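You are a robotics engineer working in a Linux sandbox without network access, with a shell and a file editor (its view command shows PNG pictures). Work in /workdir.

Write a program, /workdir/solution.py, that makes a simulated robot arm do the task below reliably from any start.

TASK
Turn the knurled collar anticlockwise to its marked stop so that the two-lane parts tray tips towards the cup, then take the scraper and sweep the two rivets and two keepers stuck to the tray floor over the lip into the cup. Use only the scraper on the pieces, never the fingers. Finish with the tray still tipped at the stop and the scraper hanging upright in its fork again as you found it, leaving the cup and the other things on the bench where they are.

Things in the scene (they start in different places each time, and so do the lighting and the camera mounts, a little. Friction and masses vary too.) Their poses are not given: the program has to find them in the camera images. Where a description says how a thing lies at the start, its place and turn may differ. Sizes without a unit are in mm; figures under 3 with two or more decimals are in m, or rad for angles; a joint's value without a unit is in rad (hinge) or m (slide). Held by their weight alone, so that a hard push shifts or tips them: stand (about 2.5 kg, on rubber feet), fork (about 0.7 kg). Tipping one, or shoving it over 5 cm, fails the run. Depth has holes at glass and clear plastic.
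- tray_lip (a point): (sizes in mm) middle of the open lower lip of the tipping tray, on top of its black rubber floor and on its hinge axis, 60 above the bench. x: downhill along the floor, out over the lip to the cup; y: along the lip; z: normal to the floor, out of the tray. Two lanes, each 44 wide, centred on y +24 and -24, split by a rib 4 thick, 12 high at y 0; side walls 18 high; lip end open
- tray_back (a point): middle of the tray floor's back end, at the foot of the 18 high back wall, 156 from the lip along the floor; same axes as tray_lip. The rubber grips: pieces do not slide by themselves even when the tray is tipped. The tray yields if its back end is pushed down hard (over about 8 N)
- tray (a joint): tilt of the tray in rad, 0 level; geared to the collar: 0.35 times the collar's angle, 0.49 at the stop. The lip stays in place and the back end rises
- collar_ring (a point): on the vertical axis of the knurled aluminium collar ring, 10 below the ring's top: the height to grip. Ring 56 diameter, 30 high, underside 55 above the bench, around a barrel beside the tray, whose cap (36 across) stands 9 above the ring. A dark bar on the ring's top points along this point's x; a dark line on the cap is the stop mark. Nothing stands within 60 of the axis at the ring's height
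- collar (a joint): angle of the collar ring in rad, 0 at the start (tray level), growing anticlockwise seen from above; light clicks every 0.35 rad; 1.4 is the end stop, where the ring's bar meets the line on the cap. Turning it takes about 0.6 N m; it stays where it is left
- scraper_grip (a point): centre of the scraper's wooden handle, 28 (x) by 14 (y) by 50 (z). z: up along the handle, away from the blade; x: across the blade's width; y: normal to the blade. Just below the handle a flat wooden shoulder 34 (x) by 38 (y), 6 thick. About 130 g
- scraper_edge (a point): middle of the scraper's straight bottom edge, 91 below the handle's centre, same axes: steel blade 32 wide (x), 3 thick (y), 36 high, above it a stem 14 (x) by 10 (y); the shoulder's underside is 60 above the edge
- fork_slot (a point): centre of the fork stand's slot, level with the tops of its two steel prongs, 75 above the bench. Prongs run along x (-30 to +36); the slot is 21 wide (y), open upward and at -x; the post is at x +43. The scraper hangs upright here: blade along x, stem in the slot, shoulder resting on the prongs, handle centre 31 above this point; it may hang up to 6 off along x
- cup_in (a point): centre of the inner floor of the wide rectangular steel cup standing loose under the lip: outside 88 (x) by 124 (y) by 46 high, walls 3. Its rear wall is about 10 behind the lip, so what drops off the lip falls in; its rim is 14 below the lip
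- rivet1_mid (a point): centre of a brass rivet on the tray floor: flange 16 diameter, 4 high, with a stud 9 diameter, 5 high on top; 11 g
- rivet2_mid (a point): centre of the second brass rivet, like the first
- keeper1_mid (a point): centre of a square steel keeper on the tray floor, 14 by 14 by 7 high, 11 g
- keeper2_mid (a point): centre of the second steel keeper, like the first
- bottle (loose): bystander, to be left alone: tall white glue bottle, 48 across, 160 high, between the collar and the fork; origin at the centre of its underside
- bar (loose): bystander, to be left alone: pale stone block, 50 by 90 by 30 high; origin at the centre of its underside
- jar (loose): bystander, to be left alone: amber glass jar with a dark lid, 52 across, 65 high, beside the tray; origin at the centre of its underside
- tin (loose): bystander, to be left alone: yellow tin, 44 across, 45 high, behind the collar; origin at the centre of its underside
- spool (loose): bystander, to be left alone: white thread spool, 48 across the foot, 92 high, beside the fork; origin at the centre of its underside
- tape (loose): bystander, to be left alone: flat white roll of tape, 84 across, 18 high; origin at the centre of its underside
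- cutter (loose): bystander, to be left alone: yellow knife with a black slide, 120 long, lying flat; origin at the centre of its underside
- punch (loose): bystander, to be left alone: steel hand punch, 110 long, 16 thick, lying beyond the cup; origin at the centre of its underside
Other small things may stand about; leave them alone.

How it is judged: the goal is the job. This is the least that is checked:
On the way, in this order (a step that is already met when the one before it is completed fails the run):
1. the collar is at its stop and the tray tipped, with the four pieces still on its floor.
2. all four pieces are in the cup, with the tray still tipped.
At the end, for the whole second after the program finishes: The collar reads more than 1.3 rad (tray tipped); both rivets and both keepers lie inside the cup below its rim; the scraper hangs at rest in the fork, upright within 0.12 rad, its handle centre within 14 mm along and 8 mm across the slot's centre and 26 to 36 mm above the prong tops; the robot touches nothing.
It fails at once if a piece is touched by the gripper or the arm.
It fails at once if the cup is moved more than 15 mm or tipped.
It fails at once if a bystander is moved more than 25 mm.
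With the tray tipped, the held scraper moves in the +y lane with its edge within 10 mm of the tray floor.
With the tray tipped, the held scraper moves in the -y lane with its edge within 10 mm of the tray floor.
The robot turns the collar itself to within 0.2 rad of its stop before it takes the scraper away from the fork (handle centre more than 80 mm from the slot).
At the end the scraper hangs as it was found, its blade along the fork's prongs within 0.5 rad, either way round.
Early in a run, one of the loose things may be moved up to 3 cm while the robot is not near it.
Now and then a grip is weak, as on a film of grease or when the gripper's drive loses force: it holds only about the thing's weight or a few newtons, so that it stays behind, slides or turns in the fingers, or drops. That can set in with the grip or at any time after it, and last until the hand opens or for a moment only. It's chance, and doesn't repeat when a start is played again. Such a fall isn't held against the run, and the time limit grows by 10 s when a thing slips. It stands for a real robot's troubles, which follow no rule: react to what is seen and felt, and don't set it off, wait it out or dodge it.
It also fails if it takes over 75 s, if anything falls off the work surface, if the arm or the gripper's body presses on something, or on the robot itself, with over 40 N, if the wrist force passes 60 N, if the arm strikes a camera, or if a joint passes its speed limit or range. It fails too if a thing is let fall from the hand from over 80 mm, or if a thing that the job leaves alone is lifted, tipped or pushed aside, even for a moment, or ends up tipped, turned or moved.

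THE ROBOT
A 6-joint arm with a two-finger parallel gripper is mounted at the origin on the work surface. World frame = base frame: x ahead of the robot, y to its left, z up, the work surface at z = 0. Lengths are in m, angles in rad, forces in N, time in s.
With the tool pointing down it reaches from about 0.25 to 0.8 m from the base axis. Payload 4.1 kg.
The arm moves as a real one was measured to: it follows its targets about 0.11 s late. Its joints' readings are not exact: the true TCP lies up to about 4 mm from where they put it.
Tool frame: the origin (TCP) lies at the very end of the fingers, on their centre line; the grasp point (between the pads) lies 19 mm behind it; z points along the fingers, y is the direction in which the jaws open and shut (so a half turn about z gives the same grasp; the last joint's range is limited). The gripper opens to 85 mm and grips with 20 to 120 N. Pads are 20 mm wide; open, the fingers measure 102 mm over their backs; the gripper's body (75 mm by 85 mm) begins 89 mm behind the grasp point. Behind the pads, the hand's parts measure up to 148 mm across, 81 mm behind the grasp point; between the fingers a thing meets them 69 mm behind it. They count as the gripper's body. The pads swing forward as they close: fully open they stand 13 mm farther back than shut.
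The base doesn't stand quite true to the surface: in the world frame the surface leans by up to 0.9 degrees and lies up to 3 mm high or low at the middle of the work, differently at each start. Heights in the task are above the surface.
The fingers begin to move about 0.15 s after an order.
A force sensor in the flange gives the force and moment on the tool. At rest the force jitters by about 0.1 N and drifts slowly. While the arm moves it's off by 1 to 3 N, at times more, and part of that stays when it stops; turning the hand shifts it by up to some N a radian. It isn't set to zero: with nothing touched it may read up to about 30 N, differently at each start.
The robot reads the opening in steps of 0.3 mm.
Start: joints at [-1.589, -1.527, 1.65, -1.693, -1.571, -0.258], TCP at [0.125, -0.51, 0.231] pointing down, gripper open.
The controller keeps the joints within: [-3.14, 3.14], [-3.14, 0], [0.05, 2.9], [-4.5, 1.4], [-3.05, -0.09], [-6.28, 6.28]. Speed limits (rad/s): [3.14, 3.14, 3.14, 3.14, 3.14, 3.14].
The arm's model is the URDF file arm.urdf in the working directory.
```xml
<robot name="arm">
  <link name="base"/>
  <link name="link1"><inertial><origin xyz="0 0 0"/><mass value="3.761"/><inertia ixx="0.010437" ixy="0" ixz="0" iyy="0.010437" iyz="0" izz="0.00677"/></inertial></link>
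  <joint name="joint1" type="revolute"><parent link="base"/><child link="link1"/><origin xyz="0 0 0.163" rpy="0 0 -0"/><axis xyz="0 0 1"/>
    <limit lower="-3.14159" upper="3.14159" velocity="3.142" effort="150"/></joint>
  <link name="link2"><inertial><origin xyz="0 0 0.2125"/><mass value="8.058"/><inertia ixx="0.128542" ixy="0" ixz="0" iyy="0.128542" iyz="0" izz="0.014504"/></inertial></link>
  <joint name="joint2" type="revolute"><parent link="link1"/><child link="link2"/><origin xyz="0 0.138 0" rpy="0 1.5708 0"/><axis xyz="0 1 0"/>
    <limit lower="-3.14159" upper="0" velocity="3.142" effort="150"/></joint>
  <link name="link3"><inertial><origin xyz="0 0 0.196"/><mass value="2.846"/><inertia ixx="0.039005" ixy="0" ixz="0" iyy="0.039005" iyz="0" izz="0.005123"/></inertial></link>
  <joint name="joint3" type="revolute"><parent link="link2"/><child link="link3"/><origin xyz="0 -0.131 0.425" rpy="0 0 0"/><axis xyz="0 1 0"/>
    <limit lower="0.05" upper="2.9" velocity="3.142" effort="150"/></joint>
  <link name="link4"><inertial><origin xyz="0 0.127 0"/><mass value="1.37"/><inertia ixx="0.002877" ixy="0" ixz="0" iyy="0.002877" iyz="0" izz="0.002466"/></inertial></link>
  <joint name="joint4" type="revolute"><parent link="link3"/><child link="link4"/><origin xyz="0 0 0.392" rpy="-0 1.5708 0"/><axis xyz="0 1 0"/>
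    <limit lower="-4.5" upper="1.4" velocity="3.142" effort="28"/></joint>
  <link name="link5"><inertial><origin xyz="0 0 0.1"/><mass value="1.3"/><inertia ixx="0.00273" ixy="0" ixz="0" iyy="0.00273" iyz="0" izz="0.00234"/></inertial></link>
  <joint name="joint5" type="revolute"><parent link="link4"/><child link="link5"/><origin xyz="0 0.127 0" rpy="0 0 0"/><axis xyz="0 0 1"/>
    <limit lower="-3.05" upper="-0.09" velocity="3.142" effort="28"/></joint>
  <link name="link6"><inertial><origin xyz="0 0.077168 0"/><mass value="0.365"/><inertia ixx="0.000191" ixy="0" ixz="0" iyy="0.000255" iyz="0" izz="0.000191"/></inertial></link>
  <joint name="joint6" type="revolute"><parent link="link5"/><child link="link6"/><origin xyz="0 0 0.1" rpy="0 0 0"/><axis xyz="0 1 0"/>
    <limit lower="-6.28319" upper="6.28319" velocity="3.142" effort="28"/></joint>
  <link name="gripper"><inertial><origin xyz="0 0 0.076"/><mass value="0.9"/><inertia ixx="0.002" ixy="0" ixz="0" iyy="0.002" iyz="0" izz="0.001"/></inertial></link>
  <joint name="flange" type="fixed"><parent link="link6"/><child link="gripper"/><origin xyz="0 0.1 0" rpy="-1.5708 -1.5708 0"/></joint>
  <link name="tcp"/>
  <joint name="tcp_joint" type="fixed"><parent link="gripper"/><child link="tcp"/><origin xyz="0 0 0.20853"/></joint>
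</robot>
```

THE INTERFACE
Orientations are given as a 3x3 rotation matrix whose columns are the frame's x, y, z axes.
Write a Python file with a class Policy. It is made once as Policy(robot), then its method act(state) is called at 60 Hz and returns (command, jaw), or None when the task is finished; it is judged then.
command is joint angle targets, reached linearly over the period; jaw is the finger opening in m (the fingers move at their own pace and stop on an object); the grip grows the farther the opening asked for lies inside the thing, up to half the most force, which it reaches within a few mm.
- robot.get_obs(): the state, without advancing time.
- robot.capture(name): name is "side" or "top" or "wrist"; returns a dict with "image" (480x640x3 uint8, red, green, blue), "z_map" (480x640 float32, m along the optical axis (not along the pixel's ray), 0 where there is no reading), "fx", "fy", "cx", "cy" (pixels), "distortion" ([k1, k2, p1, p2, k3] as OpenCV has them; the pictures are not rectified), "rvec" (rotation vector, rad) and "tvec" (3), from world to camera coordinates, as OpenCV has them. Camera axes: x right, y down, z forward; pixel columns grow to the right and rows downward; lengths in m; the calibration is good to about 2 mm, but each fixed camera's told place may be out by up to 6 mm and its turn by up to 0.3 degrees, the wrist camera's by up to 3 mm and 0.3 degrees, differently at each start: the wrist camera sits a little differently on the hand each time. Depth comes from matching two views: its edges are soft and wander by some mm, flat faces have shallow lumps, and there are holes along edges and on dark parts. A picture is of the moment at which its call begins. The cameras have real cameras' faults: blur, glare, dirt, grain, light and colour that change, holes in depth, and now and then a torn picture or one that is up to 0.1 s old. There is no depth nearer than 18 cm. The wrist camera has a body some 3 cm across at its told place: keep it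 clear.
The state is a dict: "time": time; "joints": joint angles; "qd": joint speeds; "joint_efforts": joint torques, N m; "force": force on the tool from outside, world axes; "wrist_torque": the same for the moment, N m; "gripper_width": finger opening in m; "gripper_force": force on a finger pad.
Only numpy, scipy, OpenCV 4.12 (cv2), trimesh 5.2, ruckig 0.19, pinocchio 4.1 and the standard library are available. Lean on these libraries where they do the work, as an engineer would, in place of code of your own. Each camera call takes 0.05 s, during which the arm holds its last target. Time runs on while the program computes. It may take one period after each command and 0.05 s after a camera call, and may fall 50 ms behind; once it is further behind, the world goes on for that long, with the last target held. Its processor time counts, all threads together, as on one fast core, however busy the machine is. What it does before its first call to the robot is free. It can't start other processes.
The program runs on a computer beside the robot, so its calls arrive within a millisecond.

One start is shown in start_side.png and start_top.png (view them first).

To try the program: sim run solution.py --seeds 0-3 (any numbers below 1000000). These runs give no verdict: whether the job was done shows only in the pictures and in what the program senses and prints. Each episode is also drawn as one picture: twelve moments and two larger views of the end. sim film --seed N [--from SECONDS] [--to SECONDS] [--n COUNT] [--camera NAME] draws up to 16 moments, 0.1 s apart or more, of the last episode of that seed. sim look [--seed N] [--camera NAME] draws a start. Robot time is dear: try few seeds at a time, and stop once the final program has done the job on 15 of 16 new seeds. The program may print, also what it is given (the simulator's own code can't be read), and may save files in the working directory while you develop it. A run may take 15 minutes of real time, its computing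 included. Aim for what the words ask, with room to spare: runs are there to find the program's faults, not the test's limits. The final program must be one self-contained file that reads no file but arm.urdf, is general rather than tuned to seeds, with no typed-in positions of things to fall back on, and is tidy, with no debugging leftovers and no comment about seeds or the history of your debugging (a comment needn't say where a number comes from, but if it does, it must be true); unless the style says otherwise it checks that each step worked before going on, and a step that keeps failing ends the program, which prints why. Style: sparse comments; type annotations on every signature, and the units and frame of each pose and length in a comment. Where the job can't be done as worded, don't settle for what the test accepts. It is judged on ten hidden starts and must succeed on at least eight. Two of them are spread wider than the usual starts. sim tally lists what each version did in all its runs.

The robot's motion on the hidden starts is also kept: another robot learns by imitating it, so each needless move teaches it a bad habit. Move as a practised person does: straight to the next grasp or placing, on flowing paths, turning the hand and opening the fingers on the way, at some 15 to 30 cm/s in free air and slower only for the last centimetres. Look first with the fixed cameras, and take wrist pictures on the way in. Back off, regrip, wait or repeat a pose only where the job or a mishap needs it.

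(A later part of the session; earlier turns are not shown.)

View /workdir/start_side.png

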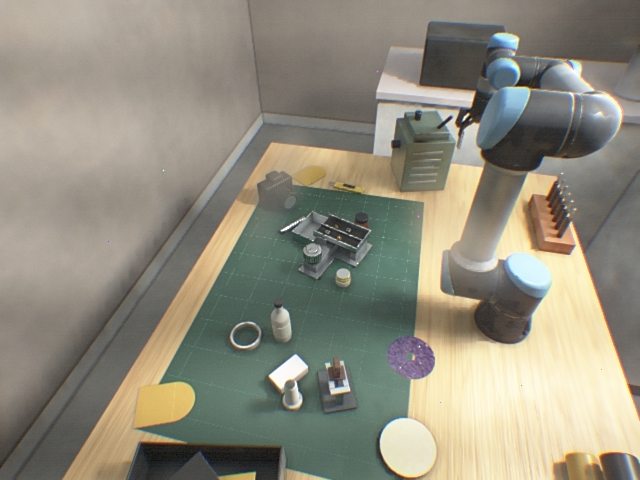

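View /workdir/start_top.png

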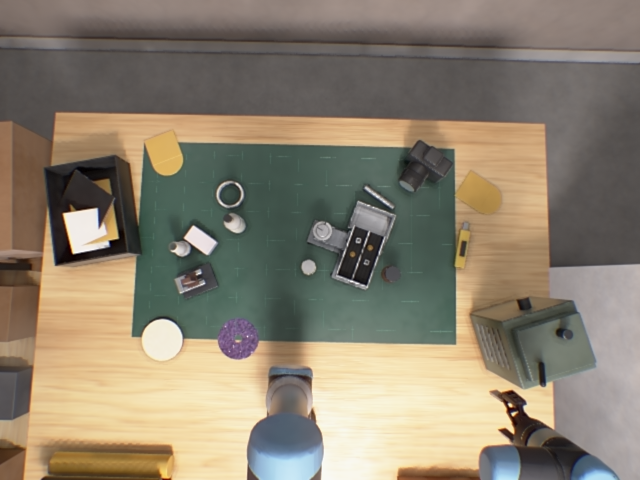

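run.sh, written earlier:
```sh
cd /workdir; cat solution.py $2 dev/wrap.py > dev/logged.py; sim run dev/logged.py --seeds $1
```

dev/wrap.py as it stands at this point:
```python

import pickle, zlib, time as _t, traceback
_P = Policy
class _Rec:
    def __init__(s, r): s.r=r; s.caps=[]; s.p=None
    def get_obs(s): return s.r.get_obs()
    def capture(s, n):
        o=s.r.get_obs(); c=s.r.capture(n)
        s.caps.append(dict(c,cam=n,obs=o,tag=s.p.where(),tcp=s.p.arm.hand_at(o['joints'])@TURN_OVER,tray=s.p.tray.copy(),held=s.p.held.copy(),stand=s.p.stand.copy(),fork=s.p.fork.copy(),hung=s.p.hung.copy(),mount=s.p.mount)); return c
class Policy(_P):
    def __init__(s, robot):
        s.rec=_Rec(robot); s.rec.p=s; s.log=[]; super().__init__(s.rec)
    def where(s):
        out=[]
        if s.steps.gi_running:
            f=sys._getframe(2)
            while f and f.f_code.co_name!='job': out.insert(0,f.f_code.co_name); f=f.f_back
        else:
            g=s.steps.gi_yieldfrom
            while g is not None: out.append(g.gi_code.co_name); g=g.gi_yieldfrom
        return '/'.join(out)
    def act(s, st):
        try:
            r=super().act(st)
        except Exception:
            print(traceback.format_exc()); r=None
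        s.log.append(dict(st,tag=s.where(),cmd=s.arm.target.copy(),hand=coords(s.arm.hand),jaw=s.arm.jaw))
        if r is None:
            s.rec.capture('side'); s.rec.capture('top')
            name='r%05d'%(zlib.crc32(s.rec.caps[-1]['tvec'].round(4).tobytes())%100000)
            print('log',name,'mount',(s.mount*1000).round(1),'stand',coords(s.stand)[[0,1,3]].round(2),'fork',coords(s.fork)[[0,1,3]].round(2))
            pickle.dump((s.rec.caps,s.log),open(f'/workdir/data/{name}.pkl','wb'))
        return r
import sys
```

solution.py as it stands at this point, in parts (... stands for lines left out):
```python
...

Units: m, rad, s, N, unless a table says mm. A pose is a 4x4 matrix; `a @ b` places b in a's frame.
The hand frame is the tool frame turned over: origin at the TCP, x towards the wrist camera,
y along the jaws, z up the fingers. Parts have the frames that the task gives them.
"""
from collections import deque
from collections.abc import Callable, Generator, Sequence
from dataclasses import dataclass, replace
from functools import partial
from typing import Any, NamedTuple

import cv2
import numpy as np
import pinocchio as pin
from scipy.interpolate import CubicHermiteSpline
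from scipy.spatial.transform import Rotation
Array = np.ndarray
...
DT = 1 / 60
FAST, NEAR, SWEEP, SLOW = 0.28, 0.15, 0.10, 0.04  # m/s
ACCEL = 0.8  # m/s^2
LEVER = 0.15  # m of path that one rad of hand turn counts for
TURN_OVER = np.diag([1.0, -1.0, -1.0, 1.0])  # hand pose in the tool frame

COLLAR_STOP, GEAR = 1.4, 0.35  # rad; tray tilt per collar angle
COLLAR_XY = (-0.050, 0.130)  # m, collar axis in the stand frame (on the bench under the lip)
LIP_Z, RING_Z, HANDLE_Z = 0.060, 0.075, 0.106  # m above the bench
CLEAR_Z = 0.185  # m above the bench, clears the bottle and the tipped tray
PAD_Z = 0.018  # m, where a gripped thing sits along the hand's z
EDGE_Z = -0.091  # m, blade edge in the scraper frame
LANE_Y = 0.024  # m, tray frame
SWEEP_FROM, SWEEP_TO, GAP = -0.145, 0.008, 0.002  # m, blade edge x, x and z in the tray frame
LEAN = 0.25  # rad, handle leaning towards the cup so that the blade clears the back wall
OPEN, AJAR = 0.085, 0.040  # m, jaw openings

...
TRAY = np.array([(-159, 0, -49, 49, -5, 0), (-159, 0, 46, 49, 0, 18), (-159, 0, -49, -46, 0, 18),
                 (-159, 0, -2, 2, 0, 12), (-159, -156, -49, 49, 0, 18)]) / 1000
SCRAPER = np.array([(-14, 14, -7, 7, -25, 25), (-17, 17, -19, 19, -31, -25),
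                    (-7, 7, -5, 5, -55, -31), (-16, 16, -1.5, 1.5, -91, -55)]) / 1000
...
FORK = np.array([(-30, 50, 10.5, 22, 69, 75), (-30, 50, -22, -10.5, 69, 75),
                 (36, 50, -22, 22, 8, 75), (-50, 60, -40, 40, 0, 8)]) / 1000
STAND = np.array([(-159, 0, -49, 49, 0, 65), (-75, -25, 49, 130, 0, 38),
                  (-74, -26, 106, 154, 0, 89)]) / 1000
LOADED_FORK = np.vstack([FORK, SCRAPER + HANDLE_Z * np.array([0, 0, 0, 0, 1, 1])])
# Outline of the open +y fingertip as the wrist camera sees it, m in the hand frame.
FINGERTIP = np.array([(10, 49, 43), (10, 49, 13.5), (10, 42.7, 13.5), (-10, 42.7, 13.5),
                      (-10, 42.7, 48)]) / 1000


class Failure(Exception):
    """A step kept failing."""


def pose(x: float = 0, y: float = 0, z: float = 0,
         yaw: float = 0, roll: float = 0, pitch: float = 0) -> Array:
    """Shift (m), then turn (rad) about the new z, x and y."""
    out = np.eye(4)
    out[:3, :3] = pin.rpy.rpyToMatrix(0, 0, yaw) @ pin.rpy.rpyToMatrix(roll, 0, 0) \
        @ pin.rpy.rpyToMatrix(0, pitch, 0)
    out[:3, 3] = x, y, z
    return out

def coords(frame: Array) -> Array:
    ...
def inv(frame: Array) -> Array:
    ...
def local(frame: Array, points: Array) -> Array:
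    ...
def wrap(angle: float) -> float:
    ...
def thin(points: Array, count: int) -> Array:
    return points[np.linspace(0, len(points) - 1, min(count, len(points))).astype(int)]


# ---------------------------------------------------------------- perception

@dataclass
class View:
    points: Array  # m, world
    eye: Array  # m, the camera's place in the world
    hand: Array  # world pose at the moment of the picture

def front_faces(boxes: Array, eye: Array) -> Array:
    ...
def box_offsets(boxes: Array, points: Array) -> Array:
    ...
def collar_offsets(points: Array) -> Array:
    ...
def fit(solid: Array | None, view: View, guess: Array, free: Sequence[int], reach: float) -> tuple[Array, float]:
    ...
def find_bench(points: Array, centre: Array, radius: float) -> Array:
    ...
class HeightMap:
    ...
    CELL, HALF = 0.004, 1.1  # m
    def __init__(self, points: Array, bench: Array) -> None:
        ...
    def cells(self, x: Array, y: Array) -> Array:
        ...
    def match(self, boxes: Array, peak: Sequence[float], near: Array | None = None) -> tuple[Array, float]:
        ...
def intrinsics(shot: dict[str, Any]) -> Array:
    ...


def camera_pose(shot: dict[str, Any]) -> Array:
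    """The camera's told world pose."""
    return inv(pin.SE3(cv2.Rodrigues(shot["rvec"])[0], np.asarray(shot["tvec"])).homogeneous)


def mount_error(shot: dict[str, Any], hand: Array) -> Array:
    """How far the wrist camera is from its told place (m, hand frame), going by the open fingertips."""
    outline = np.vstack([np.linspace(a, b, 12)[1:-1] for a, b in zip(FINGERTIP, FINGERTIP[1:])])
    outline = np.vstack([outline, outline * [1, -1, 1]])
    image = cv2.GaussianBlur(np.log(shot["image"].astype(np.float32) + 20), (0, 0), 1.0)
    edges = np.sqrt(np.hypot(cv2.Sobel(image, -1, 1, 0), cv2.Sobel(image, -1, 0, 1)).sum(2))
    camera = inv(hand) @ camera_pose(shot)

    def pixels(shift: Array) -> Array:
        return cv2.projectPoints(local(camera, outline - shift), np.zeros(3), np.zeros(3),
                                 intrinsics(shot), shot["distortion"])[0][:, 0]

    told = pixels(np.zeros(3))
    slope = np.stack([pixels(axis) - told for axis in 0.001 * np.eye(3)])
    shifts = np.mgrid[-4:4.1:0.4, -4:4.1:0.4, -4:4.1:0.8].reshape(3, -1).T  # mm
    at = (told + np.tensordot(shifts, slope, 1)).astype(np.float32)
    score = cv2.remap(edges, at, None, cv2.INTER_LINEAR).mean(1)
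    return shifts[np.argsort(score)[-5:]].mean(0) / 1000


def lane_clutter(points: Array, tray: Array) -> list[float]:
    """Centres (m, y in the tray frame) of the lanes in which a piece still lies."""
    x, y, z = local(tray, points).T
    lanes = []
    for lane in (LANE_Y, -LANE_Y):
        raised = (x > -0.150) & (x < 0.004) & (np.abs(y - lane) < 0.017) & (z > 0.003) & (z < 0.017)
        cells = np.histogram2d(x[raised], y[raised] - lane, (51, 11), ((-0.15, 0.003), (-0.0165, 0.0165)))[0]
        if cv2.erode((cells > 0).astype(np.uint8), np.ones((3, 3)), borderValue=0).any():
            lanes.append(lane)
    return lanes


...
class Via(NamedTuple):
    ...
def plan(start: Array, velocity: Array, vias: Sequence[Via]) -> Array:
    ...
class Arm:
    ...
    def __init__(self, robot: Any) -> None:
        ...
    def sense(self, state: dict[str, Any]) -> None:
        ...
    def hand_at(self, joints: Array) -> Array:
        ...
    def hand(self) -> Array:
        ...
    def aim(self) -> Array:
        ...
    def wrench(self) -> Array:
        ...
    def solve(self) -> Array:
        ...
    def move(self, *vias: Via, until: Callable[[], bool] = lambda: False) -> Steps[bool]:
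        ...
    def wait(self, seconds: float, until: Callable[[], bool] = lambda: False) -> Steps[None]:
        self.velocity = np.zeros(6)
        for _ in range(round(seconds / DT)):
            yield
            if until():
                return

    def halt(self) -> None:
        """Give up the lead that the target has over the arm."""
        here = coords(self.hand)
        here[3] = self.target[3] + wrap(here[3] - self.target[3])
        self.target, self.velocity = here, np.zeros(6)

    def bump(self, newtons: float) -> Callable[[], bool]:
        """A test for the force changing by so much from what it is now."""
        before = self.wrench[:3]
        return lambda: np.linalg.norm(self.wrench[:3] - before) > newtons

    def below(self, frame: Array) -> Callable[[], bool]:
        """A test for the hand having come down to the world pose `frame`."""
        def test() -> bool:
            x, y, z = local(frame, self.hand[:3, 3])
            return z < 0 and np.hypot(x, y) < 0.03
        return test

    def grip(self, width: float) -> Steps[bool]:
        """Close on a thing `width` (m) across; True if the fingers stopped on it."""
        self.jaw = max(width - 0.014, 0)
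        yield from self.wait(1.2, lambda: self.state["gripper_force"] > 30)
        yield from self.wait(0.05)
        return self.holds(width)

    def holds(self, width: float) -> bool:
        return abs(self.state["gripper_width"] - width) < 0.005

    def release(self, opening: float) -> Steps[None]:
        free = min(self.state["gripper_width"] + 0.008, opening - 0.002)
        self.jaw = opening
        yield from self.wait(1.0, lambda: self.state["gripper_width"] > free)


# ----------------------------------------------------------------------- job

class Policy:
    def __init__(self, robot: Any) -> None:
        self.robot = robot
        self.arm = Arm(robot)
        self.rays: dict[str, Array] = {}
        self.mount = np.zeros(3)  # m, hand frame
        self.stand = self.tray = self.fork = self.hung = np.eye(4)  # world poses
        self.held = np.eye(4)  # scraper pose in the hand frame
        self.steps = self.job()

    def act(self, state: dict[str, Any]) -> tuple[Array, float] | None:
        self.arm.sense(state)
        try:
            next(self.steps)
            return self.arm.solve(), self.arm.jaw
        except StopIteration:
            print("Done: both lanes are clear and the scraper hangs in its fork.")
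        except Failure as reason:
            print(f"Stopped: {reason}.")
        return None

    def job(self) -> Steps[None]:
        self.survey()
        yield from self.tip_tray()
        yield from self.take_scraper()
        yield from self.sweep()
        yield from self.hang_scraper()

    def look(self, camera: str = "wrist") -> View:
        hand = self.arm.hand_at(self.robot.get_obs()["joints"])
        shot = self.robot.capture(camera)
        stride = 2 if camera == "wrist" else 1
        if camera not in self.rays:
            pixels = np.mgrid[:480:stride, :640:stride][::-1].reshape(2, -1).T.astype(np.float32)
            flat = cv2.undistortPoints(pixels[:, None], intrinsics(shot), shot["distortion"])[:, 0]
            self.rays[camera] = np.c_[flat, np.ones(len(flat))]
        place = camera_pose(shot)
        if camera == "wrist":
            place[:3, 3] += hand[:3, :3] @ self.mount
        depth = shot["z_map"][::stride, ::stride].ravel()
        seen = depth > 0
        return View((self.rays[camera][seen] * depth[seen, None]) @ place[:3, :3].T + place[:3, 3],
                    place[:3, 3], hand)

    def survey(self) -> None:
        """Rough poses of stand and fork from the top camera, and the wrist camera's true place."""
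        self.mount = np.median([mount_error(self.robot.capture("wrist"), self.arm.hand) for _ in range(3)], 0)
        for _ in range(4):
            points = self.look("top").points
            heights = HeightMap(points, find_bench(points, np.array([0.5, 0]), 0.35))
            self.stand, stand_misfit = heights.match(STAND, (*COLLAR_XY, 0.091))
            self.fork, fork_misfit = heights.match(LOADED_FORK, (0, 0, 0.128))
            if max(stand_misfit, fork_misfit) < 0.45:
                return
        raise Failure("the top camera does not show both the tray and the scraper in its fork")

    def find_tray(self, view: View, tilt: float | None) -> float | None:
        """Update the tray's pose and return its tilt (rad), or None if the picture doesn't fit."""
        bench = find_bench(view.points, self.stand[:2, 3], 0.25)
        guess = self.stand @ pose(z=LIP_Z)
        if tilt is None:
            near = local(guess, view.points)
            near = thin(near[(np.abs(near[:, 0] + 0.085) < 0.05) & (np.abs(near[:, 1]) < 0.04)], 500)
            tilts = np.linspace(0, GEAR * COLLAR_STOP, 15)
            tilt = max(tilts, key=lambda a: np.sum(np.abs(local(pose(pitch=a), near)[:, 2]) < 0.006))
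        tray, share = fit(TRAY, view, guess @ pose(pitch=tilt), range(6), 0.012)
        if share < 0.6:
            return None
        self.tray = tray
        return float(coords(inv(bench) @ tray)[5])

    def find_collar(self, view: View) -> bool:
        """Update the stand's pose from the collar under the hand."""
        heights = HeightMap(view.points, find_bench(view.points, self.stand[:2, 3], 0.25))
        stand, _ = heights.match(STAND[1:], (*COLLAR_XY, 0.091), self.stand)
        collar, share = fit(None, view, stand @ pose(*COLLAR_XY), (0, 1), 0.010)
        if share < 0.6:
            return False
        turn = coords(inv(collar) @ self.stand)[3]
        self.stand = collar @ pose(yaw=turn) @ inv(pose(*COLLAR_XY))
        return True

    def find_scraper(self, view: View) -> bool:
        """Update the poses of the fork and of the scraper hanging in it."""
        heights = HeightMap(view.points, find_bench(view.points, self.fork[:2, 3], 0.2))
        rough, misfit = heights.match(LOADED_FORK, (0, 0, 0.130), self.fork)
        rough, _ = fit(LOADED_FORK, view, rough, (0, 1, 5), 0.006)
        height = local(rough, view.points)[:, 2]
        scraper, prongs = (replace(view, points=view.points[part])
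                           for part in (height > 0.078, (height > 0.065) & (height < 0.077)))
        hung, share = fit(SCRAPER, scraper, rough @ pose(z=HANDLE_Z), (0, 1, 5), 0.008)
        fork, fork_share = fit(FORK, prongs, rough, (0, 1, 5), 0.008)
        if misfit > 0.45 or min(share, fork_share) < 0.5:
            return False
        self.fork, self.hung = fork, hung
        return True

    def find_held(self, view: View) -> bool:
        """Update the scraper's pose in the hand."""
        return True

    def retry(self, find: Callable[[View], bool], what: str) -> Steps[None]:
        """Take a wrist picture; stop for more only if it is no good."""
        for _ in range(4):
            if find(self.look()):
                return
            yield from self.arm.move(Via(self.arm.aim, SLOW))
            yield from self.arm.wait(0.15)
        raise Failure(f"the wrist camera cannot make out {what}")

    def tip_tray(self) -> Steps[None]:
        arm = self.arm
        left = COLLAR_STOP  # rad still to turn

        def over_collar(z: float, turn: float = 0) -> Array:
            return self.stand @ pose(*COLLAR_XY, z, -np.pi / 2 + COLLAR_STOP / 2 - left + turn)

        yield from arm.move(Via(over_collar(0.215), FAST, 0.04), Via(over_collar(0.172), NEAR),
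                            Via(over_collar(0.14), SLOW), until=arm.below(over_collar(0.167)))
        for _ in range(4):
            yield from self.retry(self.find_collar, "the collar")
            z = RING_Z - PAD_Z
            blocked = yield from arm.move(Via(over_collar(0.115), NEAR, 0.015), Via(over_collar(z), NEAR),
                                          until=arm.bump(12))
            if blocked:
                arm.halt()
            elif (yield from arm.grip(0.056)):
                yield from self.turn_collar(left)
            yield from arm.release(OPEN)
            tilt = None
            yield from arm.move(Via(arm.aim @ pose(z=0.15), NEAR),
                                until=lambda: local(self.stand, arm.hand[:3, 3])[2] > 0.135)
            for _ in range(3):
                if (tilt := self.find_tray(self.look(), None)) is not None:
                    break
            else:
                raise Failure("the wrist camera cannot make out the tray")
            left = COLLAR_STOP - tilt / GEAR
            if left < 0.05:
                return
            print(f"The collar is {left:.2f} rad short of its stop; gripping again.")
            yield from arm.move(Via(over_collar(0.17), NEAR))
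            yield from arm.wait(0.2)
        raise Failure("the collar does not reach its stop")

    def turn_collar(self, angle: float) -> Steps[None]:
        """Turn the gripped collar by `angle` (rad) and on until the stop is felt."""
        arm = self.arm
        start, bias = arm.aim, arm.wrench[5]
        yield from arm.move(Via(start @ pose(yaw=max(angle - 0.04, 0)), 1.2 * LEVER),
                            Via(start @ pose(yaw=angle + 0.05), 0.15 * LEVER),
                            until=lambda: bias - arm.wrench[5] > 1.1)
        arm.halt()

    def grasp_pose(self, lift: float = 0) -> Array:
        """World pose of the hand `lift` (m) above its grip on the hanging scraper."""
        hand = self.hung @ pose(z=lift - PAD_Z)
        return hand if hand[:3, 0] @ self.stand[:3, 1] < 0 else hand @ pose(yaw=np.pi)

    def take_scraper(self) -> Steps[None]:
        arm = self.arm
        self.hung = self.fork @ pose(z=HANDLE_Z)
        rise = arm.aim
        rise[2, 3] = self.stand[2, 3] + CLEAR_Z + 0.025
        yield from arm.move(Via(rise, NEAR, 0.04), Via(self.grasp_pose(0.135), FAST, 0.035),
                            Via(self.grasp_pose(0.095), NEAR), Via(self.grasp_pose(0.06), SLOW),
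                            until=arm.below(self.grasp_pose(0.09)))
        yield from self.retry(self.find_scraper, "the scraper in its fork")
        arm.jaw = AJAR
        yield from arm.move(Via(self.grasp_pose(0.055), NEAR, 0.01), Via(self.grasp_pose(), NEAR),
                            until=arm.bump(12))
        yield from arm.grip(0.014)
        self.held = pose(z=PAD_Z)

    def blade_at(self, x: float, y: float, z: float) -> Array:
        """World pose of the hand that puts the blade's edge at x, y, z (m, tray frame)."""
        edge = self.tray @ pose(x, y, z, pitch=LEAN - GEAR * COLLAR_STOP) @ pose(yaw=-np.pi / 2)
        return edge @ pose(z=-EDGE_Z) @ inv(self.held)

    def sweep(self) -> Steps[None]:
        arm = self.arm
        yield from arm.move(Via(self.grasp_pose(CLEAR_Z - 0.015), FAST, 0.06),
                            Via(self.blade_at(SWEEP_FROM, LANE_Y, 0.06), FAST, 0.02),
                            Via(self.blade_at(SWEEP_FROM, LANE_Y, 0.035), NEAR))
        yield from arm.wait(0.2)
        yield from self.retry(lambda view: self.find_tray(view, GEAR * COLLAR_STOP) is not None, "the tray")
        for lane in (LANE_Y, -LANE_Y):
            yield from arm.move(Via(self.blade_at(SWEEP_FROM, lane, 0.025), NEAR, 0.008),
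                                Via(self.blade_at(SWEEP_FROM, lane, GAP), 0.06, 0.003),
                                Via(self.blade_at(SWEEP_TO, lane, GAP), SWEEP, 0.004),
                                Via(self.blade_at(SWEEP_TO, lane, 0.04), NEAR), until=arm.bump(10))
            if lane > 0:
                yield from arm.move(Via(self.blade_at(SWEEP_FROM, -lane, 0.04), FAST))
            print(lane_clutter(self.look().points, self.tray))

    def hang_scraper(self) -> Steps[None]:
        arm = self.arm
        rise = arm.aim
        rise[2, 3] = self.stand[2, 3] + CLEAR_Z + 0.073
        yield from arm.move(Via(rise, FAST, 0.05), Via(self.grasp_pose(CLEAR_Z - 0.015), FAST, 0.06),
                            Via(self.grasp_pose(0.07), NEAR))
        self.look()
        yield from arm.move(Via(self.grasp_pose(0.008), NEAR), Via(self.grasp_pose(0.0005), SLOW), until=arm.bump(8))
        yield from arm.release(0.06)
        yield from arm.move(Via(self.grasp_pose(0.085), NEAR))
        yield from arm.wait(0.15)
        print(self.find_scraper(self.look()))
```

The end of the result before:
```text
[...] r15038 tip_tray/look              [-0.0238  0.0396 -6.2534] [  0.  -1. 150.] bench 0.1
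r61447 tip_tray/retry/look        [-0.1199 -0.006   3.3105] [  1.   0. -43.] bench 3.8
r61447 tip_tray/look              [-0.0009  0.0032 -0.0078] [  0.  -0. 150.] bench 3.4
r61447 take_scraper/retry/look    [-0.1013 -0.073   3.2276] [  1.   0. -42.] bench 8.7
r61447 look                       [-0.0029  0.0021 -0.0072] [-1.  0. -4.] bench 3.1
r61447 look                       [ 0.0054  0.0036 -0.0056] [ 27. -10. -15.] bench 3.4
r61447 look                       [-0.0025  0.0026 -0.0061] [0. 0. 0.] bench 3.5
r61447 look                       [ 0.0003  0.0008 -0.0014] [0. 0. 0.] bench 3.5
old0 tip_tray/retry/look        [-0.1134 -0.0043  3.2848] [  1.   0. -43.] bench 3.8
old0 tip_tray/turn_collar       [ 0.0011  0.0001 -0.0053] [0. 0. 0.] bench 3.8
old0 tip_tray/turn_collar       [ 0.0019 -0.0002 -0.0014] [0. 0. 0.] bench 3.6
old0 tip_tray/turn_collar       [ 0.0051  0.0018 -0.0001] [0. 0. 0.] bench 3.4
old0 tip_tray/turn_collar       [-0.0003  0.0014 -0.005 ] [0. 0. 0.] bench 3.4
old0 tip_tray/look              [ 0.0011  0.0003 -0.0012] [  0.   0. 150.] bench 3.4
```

```bash
cd /workdir; cat > dev/p2.py <<'E'
s=open('solution.py').read()
a=s.index('    def halt(self)')
s=s[:a]+'''    def halt(self) -> None:
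        """Give up the lead that the target has over the arm."""
        here = coords(self.hand)
        here[3] = self.target[3] + wrap(here[3] - self.target[3])
        self.target, self.velocity = here, np.zeros(6)

    def feel(self, *vias: Via, newtons: float) -> Steps[bool]:
        """Follow the vias; stop and return False if the force changes by `newtons`."""
        before = self.wrench[:3]
        bumped = yield from self.move(*vias, until=lambda: np.linalg.norm(self.wrench[:3] - before) > newtons)
        if bumped:
            self.halt()
        return not bumped

    def approach(self, *vias: Via, short: float) -> Steps[None]:
        """Follow the vias until `short` (m) of the last one, and leave the hand under way."""
        yield from self.move(*vias, until=lambda: np.linalg.norm(self.target[:3] - vias[-1].hand[:3, 3]) < short)

    def grip(self, width: float) -> Steps[bool]:
        """Close on a thing `width` (m) across; True if the fingers stopped on it."""
        self.jaw = max(width - 0.014, 0)
        yield from self.wait(1.0, lambda: self.state["gripper_force"] > 30)
        yield from self.wait(0.05)
        return abs(self.state["gripper_width"] - width) < 0.006

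    def release(self, opening: float, ease: float = 0) -> Steps[None]:
        """Open to `opening` (m), letting the squeeze fade over `ease` (s) first."""
        width = self.state["gripper_width"]
        for self.jaw in np.linspace(max(width - 0.003, 0), min(width + 0.005, opening), round(ease / DT)):
            yield
        self.jaw = opening
        yield from self.wait(1.0, lambda: self.state["gripper_width"] > min(width + 0.007, opening - 0.002))


# ----------------------------------------------------------------------- job

class Policy:
    def __init__(self, robot: Any) -> None:
        self.robot = robot
        self.arm = Arm(robot)
        self.rays: dict[str, Array] = {}
        self.told_mount = np.eye(4)  # wrist camera pose in the hand frame
        self.mount = np.zeros(3)  # m, hand frame: its true place less the told one
        self.stand = self.tray = self.fork = self.hung = np.eye(4)  # world poses; hung: scraper in the fork
        self.held = np.eye(4)  # scraper pose in the hand frame
        self.carrying = False
        self.collar = 0.0  # rad
        self.lanes = [-LANE_Y, LANE_Y]  # m, y in the tray frame of those still to sweep
        self.steps = self.job()

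    def act(self, state: dict[str, Any]) -> tuple[Array, float] | None:
        self.arm.sense(state)
        try:
            if self.carrying and state["gripper_width"] < 0.006:
                self.carrying = False
                self.steps.throw(Dropped())
            else:
                next(self.steps)
            return self.arm.solve(), self.arm.jaw
        except StopIteration:
            print("Done: the tray is tipped, both lanes are clear and the scraper hangs in its fork.")
        except Failure as reason:
            print(f"Stopped: {reason}.")
        return None

    def job(self) -> Steps[None]:
        self.survey()
        yield from self.tip_tray()
        for _ in range(5):
            try:
                yield from self.take_scraper()
                yield from self.sweep()
                if (yield from self.hang_scraper()) and not self.lanes:
                    break
            except Dropped:
                print("The scraper slipped out of the fingers.")
                yield from self.recover()
        else:
            raise Failure("the scraper keeps slipping or the lanes do not come clear")
        if self.collar < COLLAR_STOP - 0.05:
            print("The tray has sunk; turning the collar back to its stop.")
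            yield from self.tip_tray()

    # -- seeing

    def look(self, camera: str = "wrist") -> View:
        shot = self.robot.capture(camera)
        if camera not in self.rays:
            pixels = np.mgrid[:480, :640][::-1].reshape(2, -1).T.astype(np.float32)
            flat = cv2.undistortPoints(pixels[:, None], intrinsics(shot), shot["distortion"])
            self.rays[camera] = np.dstack([flat.reshape(480, 640, 2), np.ones((480, 640), np.float32)])
        place = camera_pose(shot)
        hand = place @ inv(self.told_mount)
        seen = shot["z_map"] > 0
        if camera == "wrist":
            place[:3, 3] += hand[:3, :3] @ self.mount
            seen[::2] &= shot["z_map"][::2] < 0.27  # a quarter of the pixels will do beyond the blade
            seen[:, ::2] &= shot["z_map"][:, ::2] < 0.27
        points = self.rays[camera][seen] * shot["z_map"][seen, None]
        return View(points @ place[:3, :3].T + place[:3, 3], place[:3, 3], hand)

    def see(self, find: Callable[[View], bool], what: str) -> Steps[View]:
        """Take a wrist picture in passing; stop for more only if `find` makes nothing of it."""
        for _ in range(4):
            view = self.look()
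            if find(view):
                return view
            yield from self.arm.move()
            yield from self.arm.wait(0.1)
        raise Failure(f"the wrist camera cannot make out {what}")

    def survey(self) -> None:
        """Rough poses of stand and fork from the top camera, and the wrist camera's true place."""
        shots = [self.robot.capture("wrist") for _ in range(3)]
        self.told_mount = inv(self.arm.hand) @ camera_pose(shots[0])
        self.mount = np.median([mount_error(shot, self.told_mount) for shot in shots], 0)
        for _ in range(4):
            points = self.look("top").points
            heights = HeightMap(points, find_bench(points, np.array([0.5, 0]), 0.35))
            self.stand, stand_misfit = heights.match(STAND, (*COLLAR_XY, 0.091))
            self.fork, fork_misfit = heights.match(LOADED_FORK, (0, 0, 0.128))
            self.hung = self.fork @ pose(z=HANDLE_Z)
            if max(stand_misfit, fork_misfit) < 0.42:
                return
        raise Failure("the top camera does not show both the tray and the scraper in its fork")

    def find_collar(self, view: View) -> bool:
        heights = HeightMap(view.points, find_bench(view.points, self.stand[:2, 3], 0.25))
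        stand, _ = heights.match(STAND[1:], (*COLLAR_XY, 0.091), self.stand)
        collar, share = fit(None, view, stand @ pose(*COLLAR_XY), (0, 1), 0.010)
        if share < 0.7:
            return False
        self.stand = collar @ pose(yaw=coords(inv(collar) @ self.stand)[3]) @ inv(pose(*COLLAR_XY))
        return True

    def find_tray(self, view: View) -> bool:
        """Update the tray's pose, and from it the stand's and the collar's angle."""
        hinge = self.stand @ pose(z=LIP_Z)
        near = local(hinge, view.points)
        near = thin(near[(np.abs(near[:, 0] + 0.085) < 0.05) & (np.abs(near[:, 1]) < 0.04)], 500)
        tilt = max(np.linspace(0, GEAR * COLLAR_STOP, 15),
                   key=lambda a: np.sum(np.abs(local(pose(pitch=a), near)[:, 2]) < 0.004))
        tray, share = fit(TRAY, view, hinge @ pose(pitch=tilt), range(6), 0.012)
        if share < 0.65:
            return False
        bench = find_bench(view.points, self.stand[:2, 3], 0.25)
        x, y, _, yaw, _, tilt = coords(inv(bench) @ tray)
        self.tray, self.stand, self.collar = tray, bench @ pose(x, y, yaw=yaw), tilt / GEAR
        return True

    def find_hung(self, view: View) -> bool:
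        """Update the poses of the fork and of the scraper hanging upright in it."""
        heights = HeightMap(view.points, find_bench(view.points, self.fork[:2, 3], 0.2))
        rough, misfit = heights.match(LOADED_FORK, (0, 0, 0.130), self.fork)
        rough, _ = fit(LOADED_FORK, view, rough, (0, 1, 5), 0.006)
        height = local(rough, view.points)[:, 2]
        hung, share = fit(SCRAPER, view.only(height > 0.078), rough @ pose(z=HANDLE_Z), (0, 1, 5), 0.008)
        fork, fork_share = fit(FORK, view.only((height > 0.065) & (height < 0.077)), rough, (0, 1, 5), 0.008)
        if misfit > 0.42 or min(share, fork_share) < 0.6:
            return False
        self.fork, self.hung = fork, hung
        return True

    def find_held(self, view: View) -> bool:
        """Update the scraper's pose in the hand: it can slide and turn only in the pads' plane."""
        x, y, z = local(view.hand, view.points).T
        view = view.only((np.abs(x) < 0.07) & (z > -0.095) & (np.abs(y) < np.where(z > -0.002, 0.005, 0.017)))
        shifts = [pose(z=-z, pitch=a) for z in (0, 0.015, 0.03) for a in (0, -0.25, 0.25)]
        found = []
        for shift in shifts:
            found.append(fit(SCRAPER, view, view.hand @ self.held @ shift, (0, 2, 4), 0.012))
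            if found[-1][1] > 0.75:
                break
        scraper, share = max(found, key=lambda pair: pair[1])
        if share < 0.55:
            return False
        self.held = inv(view.hand) @ scraper
        return True

    # -- doing

    def raised(self, height: float) -> Array:
        """The commanded world pose of the hand, brought up to at least `height` (m) above the bench."""
        return pose(z=max(height - local(self.stand, self.arm.target[:3])[2], 0)) @ self.arm.aim

    def at_collar(self, z: float) -> Array:
        """World pose of the hand at `z` (m) above the bench; its camera faces the tray at mid-turn."""
        return self.stand @ pose(*COLLAR_XY, z, self.collar - COLLAR_STOP / 2 - np.pi / 2)

    def tip_tray(self) -> Steps[None]:
        arm = self.arm
        arm.jaw = OPEN
        yield from arm.approach(Via(self.raised(CLEAR_Z + 0.015), NEAR, 0.03), Via(self.at_collar(0.215), FAST, 0.05),
                                Via(self.at_collar(0.14), NEAR), short=0.022)
        for _ in range(4):
            yield from self.see(self.find_collar, "the collar")
            down = yield from arm.feel(Via(self.at_collar(0.112), NEAR, 0.02),
                                       Via(self.at_collar(RING_Z - PAD_Z), NEAR), newtons=12)
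            if down and (yield from arm.grip(0.056)):
                torque, left = arm.wrench[5], COLLAR_STOP + 0.005 - self.collar
                if (yield from arm.move(Via(arm.aim @ pose(yaw=left), 1.4 * LEVER),
                                        until=lambda: torque - arm.wrench[5] > 1.6)):
                    arm.halt()
            yield from arm.release(OPEN, ease=0.3)  # a jolt can set the pieces sliding
            yield from arm.approach(Via(self.raised(0.21), NEAR), short=0.05)
            yield from self.see(self.find_tray, "the tray")
            if self.collar > COLLAR_STOP - 0.04:
                return
            print(f"The collar is at {self.collar:.2f} rad, short of its stop; gripping again.")
            yield from arm.move(Via(self.at_collar(0.165), NEAR))
        raise Failure("the collar does not reach its stop")

    def facing(self, scraper: Array) -> Array:
        """The scraper's world pose, or its half turn, whichever keeps the camera side it sweeps with."""
        return scraper if scraper[:3, 0] @ self.stand[:3, 1] < 0 else scraper @ pose(yaw=np.pi)

    def at_handle(self, lift: float = 0) -> Array:
        """World pose of the hand `lift` (m) above its grip on the hanging scraper."""
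        return self.facing(self.hung) @ pose(z=lift - PAD_Z)

    def take_scraper(self) -> Steps[None]:
        arm = self.arm
        vias = [Via(self.at_handle(0.06), NEAR)]
        if np.hypot(*local(self.hung, arm.target[:3])[:2]) > 0.03:
            vias[:0] = Via(self.raised(CLEAR_Z + 0.015), NEAR, 0.045), Via(self.at_handle(0.13), FAST, 0.045)
            yield from arm.approach(*vias, short=0.025)
        for _ in range(3):
            yield from self.see(self.find_hung, "the scraper in its fork")
            arm.jaw = AJAR
            down = yield from arm.feel(Via(self.at_handle(0.045), NEAR, 0.015), Via(self.at_handle(), NEAR), newtons=10)
            if down and (yield from arm.grip(0.014)):
                self.held, self.carrying = pose(z=PAD_Z), True
                return
            yield from arm.release(OPEN)
            yield from arm.move(Via(self.at_handle(0.09), NEAR))
        raise Failure("the fingers cannot get hold of the scraper")

    def at_floor(self, x: float, y: float, z: float) -> Array:
        """World pose of the hand that puts the blade's edge at x, y, z (m, tray frame)."""
        edge = self.tray @ pose(x, y, z, pitch=LEAN - GEAR * COLLAR_STOP) @ pose(yaw=-np.pi / 2)
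        return edge @ pose(z=-EDGE_Z) @ inv(self.held)

    def sweep(self) -> Steps[None]:
        """Clear the lanes; returns early if the scraper has to be gripped afresh."""
        arm = self.arm
        if not self.lanes:
            return
        lead_in = [Via(self.at_handle(CARRY), FAST, 0.06), Via(self.at_floor(SWEEP_FROM, self.lanes[0], 0.07), FAST, 0.04)]
        gap = GAP
        for _ in range(8):
            lane = self.lanes[0]
            yield from arm.approach(*lead_in, Via(self.at_floor(SWEEP_FROM, lane, 0.036), NEAR if lead_in else FAST),
                                    short=0.01)
            lead_in = []
            yield from self.see(lambda view: self.find_held(view) and self.find_tray(view), "the scraper over the tray")
            _, _, z, _, _, turn = coords(self.held)
            if z < PAD_Z - 0.018 or abs(turn) > 0.3:
                print("The scraper has slipped in the fingers; gripping it afresh in the fork.")
                return
            swept = yield from arm.feel(Via(self.at_floor(SWEEP_FROM, lane, 0.022), NEAR, 0.008),
                                        Via(self.at_floor(SWEEP_FROM, lane, gap), 0.06, 0.004),
                                        Via(self.at_floor(SWEEP_TO, lane, gap), SWEEP), newtons=5)
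            if swept:
                self.lanes.pop(0)
            else:
                print("The blade caught on something; starting the lane again.")
                gap = min(gap + 0.001, GAP + 0.002)
            clear = self.tray @ pose(z=0.045) @ inv(self.tray) @ arm.aim
            if self.lanes:
                lead_in = [Via(clear, NEAR, 0.02)]
                continue
            yield from arm.approach(Via(clear, NEAR), short=0.012)
            view = yield from self.see(self.find_tray, "the tray")
            self.lanes = lane_clutter(view.points, self.tray)
            if not self.lanes:
                return
            print("A piece is still on the tray; sweeping again.")
        raise Failure("the lanes do not come clear")

    def at_fork(self, lift: float) -> Array:
        """World pose of the hand that holds the scraper `lift` (m) above its seat in the fork."""
        return self.facing(self.fork @ pose(z=HANDLE_Z + lift)) @ inv(self.held)

    def hang_scraper(self) -> Steps[bool]:
        """Hang the scraper and let go; True if it is then seen to sit well."""
        arm = self.arm
        yield from arm.approach(Via(self.raised(self.at_fork(CARRY)[2, 3] - self.stand[2, 3]), FAST, 0.07),
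                                Via(self.at_fork(CARRY), FAST, 0.06), Via(self.at_fork(0.07), NEAR), short=0.025)
        for _ in range(3):
            yield from self.see(self.find_held, "the scraper in the hand")
            yield from arm.feel(Via(self.at_fork(0.068), NEAR, 0.01), Via(self.at_fork(0.008), NEAR),
                                Via(self.at_fork(0.001), SLOW), newtons=6)
            if local(self.at_fork(0), arm.target[:3])[2] < 0.006:
                break
            print("The scraper caught on the fork; lining it up again.")
            yield from arm.move(Via(self.at_fork(0.085), NEAR))
        else:
            raise Failure("the scraper does not go into the fork")
        self.carrying = False
        yield from arm.release(0.07)
        self.hung = self.fork @ pose(z=HANDLE_Z)
        yield from arm.move(Via(self.at_handle(0.09), NEAR))
        if not any(self.find_hung(self.look()) for _ in range(3)):
            raise Dropped
        x, y, _, yaw, _, _ = coords(inv(self.fork) @ self.hung)
        return abs(x) < 0.009 and abs(y) < 0.006 and abs(yaw) < 0.25

    def recover(self) -> Steps[None]:
        arm = self.arm
        arm.jaw = OPEN
        yield from arm.move()
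        yield from arm.move(Via(self.raised(0.2), NEAR))
        yield from arm.wait(0.4)
        if not self.find_hung(self.look()):
            raise Failure("the scraper is lost")
'''
s=s.replace('''class Failure(Exception):
    """A step kept failing."""
''','''class Failure(Exception):
    """A step kept failing."""


class Dropped(Exception):
    """The scraper is neither in the hand nor known to be in its fork."""
''')
s=s.replace('''    hand: Array  # world pose at the moment of the picture
''','''    hand: Array  # world pose at the moment of a wrist picture

    def only(self, keep: Array) -> "View":
        return View(self.points[keep], self.eye, self.hand)
''').replace('dataclass, replace','dataclass')
s=s.replace("def mount_error(shot: dict[str, Any], hand: Array)","def mount_error(shot: dict[str, Any], camera: Array)").replace("    camera = inv(hand) @ camera_pose(shot)\n","")
s=s.replace('"""How far the wrist camera is from its told place (m, hand frame), going by the open fingertips."""','"""Shift (m) of the wrist camera from its told pose `camera`, both in the hand frame, by the open fingertips."""')
s=s.replace("CLEAR_Z = 0.185  # m above the bench, clears the bottle and the tipped tray\n","CLEAR_Z = 0.190  # m above the bench, clears the bottle and the tipped tray\nCARRY = CLEAR_Z - 0.015  # m, lift of the scraper from its seat that brings its edge there\n")
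s=s.replace("for lane in (LANE_Y, -LANE_Y):\n        raised","for lane in (-LANE_Y, LANE_Y):\n        raised")
open('solution.py','w').write(s)
w=open('dev/wrap.py').read()
w=w.replace("name='r%05d'%(zlib.crc32(s.rec.caps[-1]['tvec'].round(4).tobytes())%100000)","name='r%05d'%(zlib.crc32(s.rec.caps[-1]['image'].tobytes()+str(_t.time()).encode())%100000)")
w=w.replace("            print('log',name,","""            weak=[round(l['time'],2) for l in s.log if l['car'] and l['gripper_force']<40 or l['tag'].endswith('tip_tray/move') and l['jaw']<.05 and l['gripper_force']<40]
            if weak: print('WEAK',weak[0],weak[-1],len(weak))
            print('held',[tuple((coords(c['held'])[[0,2,5]]*[1000,1000,100]).round(1).tolist()) for c in s.rec.caps[7:-2]],'collar',round(s.collar,3),'hung',(coords(inv(s.fork)@s.hung)[[0,1,3]]*[1000,1000,1]).round(2))
            print('shares',' '.join(_S))
            print('log',name,""").replace("jaw=s.arm.jaw)","jaw=s.arm.jaw,car=s.carrying)")
w+='''
_S=[];_fit=fit
def fit(solid,*a):
    r=_fit(solid,*a);_S.append(('C' if solid is None else 'T' if solid is TRAY else 'S' if solid is SCRAPER else 'F' if solid is FORK else 'L')+'%d'%(100*r[1]));return r
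_m=HeightMap.match
def _mm(*a):
    r=_m(*a);_S.append('m%d'%(100*r[1]));return r
HeightMap.match=_mm
'''
open('dev/wrap.py','w').write(w)
E
python dev/p2.py; bash dev/run.sh 1-3,6
```

```text
seed 1: ran (22.61 s, 0.11 s of it while the program computed)
  peaks (forces smoothed over 0.04 s; joint_speed as a share of its limit): {'wrist_N': 20.3, 'joint_speed': 0.44}
  printed:
    Done: the tray is tipped, both lanes are clear and the scraper hangs in its fork.
    held [(0.0, 18.0, 0.0), (0.2, 17.5, 0.5), (0.1, 17.6, 0.6), (0.1, 17.6, 0.6), (0.2, 17.6, 0.7)] collar 1.399 hung [-0.27 -0.55 -0.04]
    shares m26 m28 m27 C97 T90 m19 L81 S90 F90 S96 T88 S94 T93 T96 S97 m21 L81 S92 F93
    log r89164 mount [ 0.8 -3.2 -1.6] stand [ 0.52 -0.15  0.36] fork [0.5  0.18 2.03]
seed 2: ran (25.13 s, 0.12 s of it while the program computed)
  peaks (forces smoothed over 0.04 s; joint_speed as a share of its limit): {'wrist_N': 15.12, 'joint_speed': 0.44}
  printed:
    Done: the tray is tipped, both lanes are clear and the scraper hangs in its fork.
    held [(0.0, 18.0, 0.0), (-0.5, 17.1, 0.5), (-0.3, 17.2, 1.1), (-0.3, 17.2, 1.1), (-0.5, 17.0, 0.7)] collar 1.397 hung [-1.11  1.38 -0.01]
    shares m25 m28 m27 C97 T91 m21 L79 S91 F90 S94 T88 S95 T93 T96 S96 m22 L84 S92 F90
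    log r83490 mount [ 1.7 -1.  -1.1] stand [ 0.56 -0.15 -0.29] fork [0.57 0.39 1.16]
seed 3: ran (26.4 s, 0.15 s of it while the program computed)
  peaks (forces smoothed over 0.04 s; joint_speed as a share of its limit): {'wrist_N': 15.76, 'joint_speed': 0.44}
  printed:
    The blade caught on something; starting the lane again.
    Done: the tray is tipped, both lanes are clear and the scraper hangs in its fork.
    WEAK 9.83 12.05 134
    held [(0.0, 18.0, 0.0), (-0.6, 17.0, -0.4), (-0.3, 15.6, -2.8), (-0.0, 15.6, -2.3), (-0.0, 15.6, -2.3), (-0.1, 15.5, -2.3)] collar 1.399 hung [-1.06  1.51  0.01]
    shares m25 m26 m26 C97 T89 m20 L81 S91 F88 S95 T89 S94 T88 S94 T94 T96 S97 m21 L83 S91 F91
    log r15555 mount [-0.6 -1.6 -2.7] stand [ 0.58 -0.17  0.08] fork [0.44 0.24 1.77]
seed 6: ran (25.65 s, 0.13 s of it while the program computed)
  peaks (forces smoothed over 0.04 s; joint_speed as a share of its limit): {'wrist_N': 15.22, 'joint_speed': 0.44}
  printed:
    Done: the tray is tipped, both lanes are clear and the scraper hangs in its fork.
    held [(0.0, 18.0, 0.0), (-0.2, 17.6, 0.9), (-0.3, 17.4, 0.3), (-0.3, 17.4, 0.3), (-0.5, 17.5, 0.3)] collar 1.402 hung [-0.81  0.78 -0.01]
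    shares m26 m30 m26 C97 T92 m20 L83 S91 F92 S95 T89 S94 T92 T96 S97 m21 L83 S91 F93
    log r60010 mount [-0.3 -0.6 -3.5] stand [ 0.6  -0.24 -0.08] fork [0.41 0.35 1.5 ]
seed 1 drawn, picture: /workdir/pics/film_21_1.png
seed 2 drawn, picture: /workdir/pics/film_21_2.png
seed 3 drawn, picture: /workdir/pics/film_21_3.png
seed 6 drawn, picture: /workdir/pics/film_21_6.png
4 run
```

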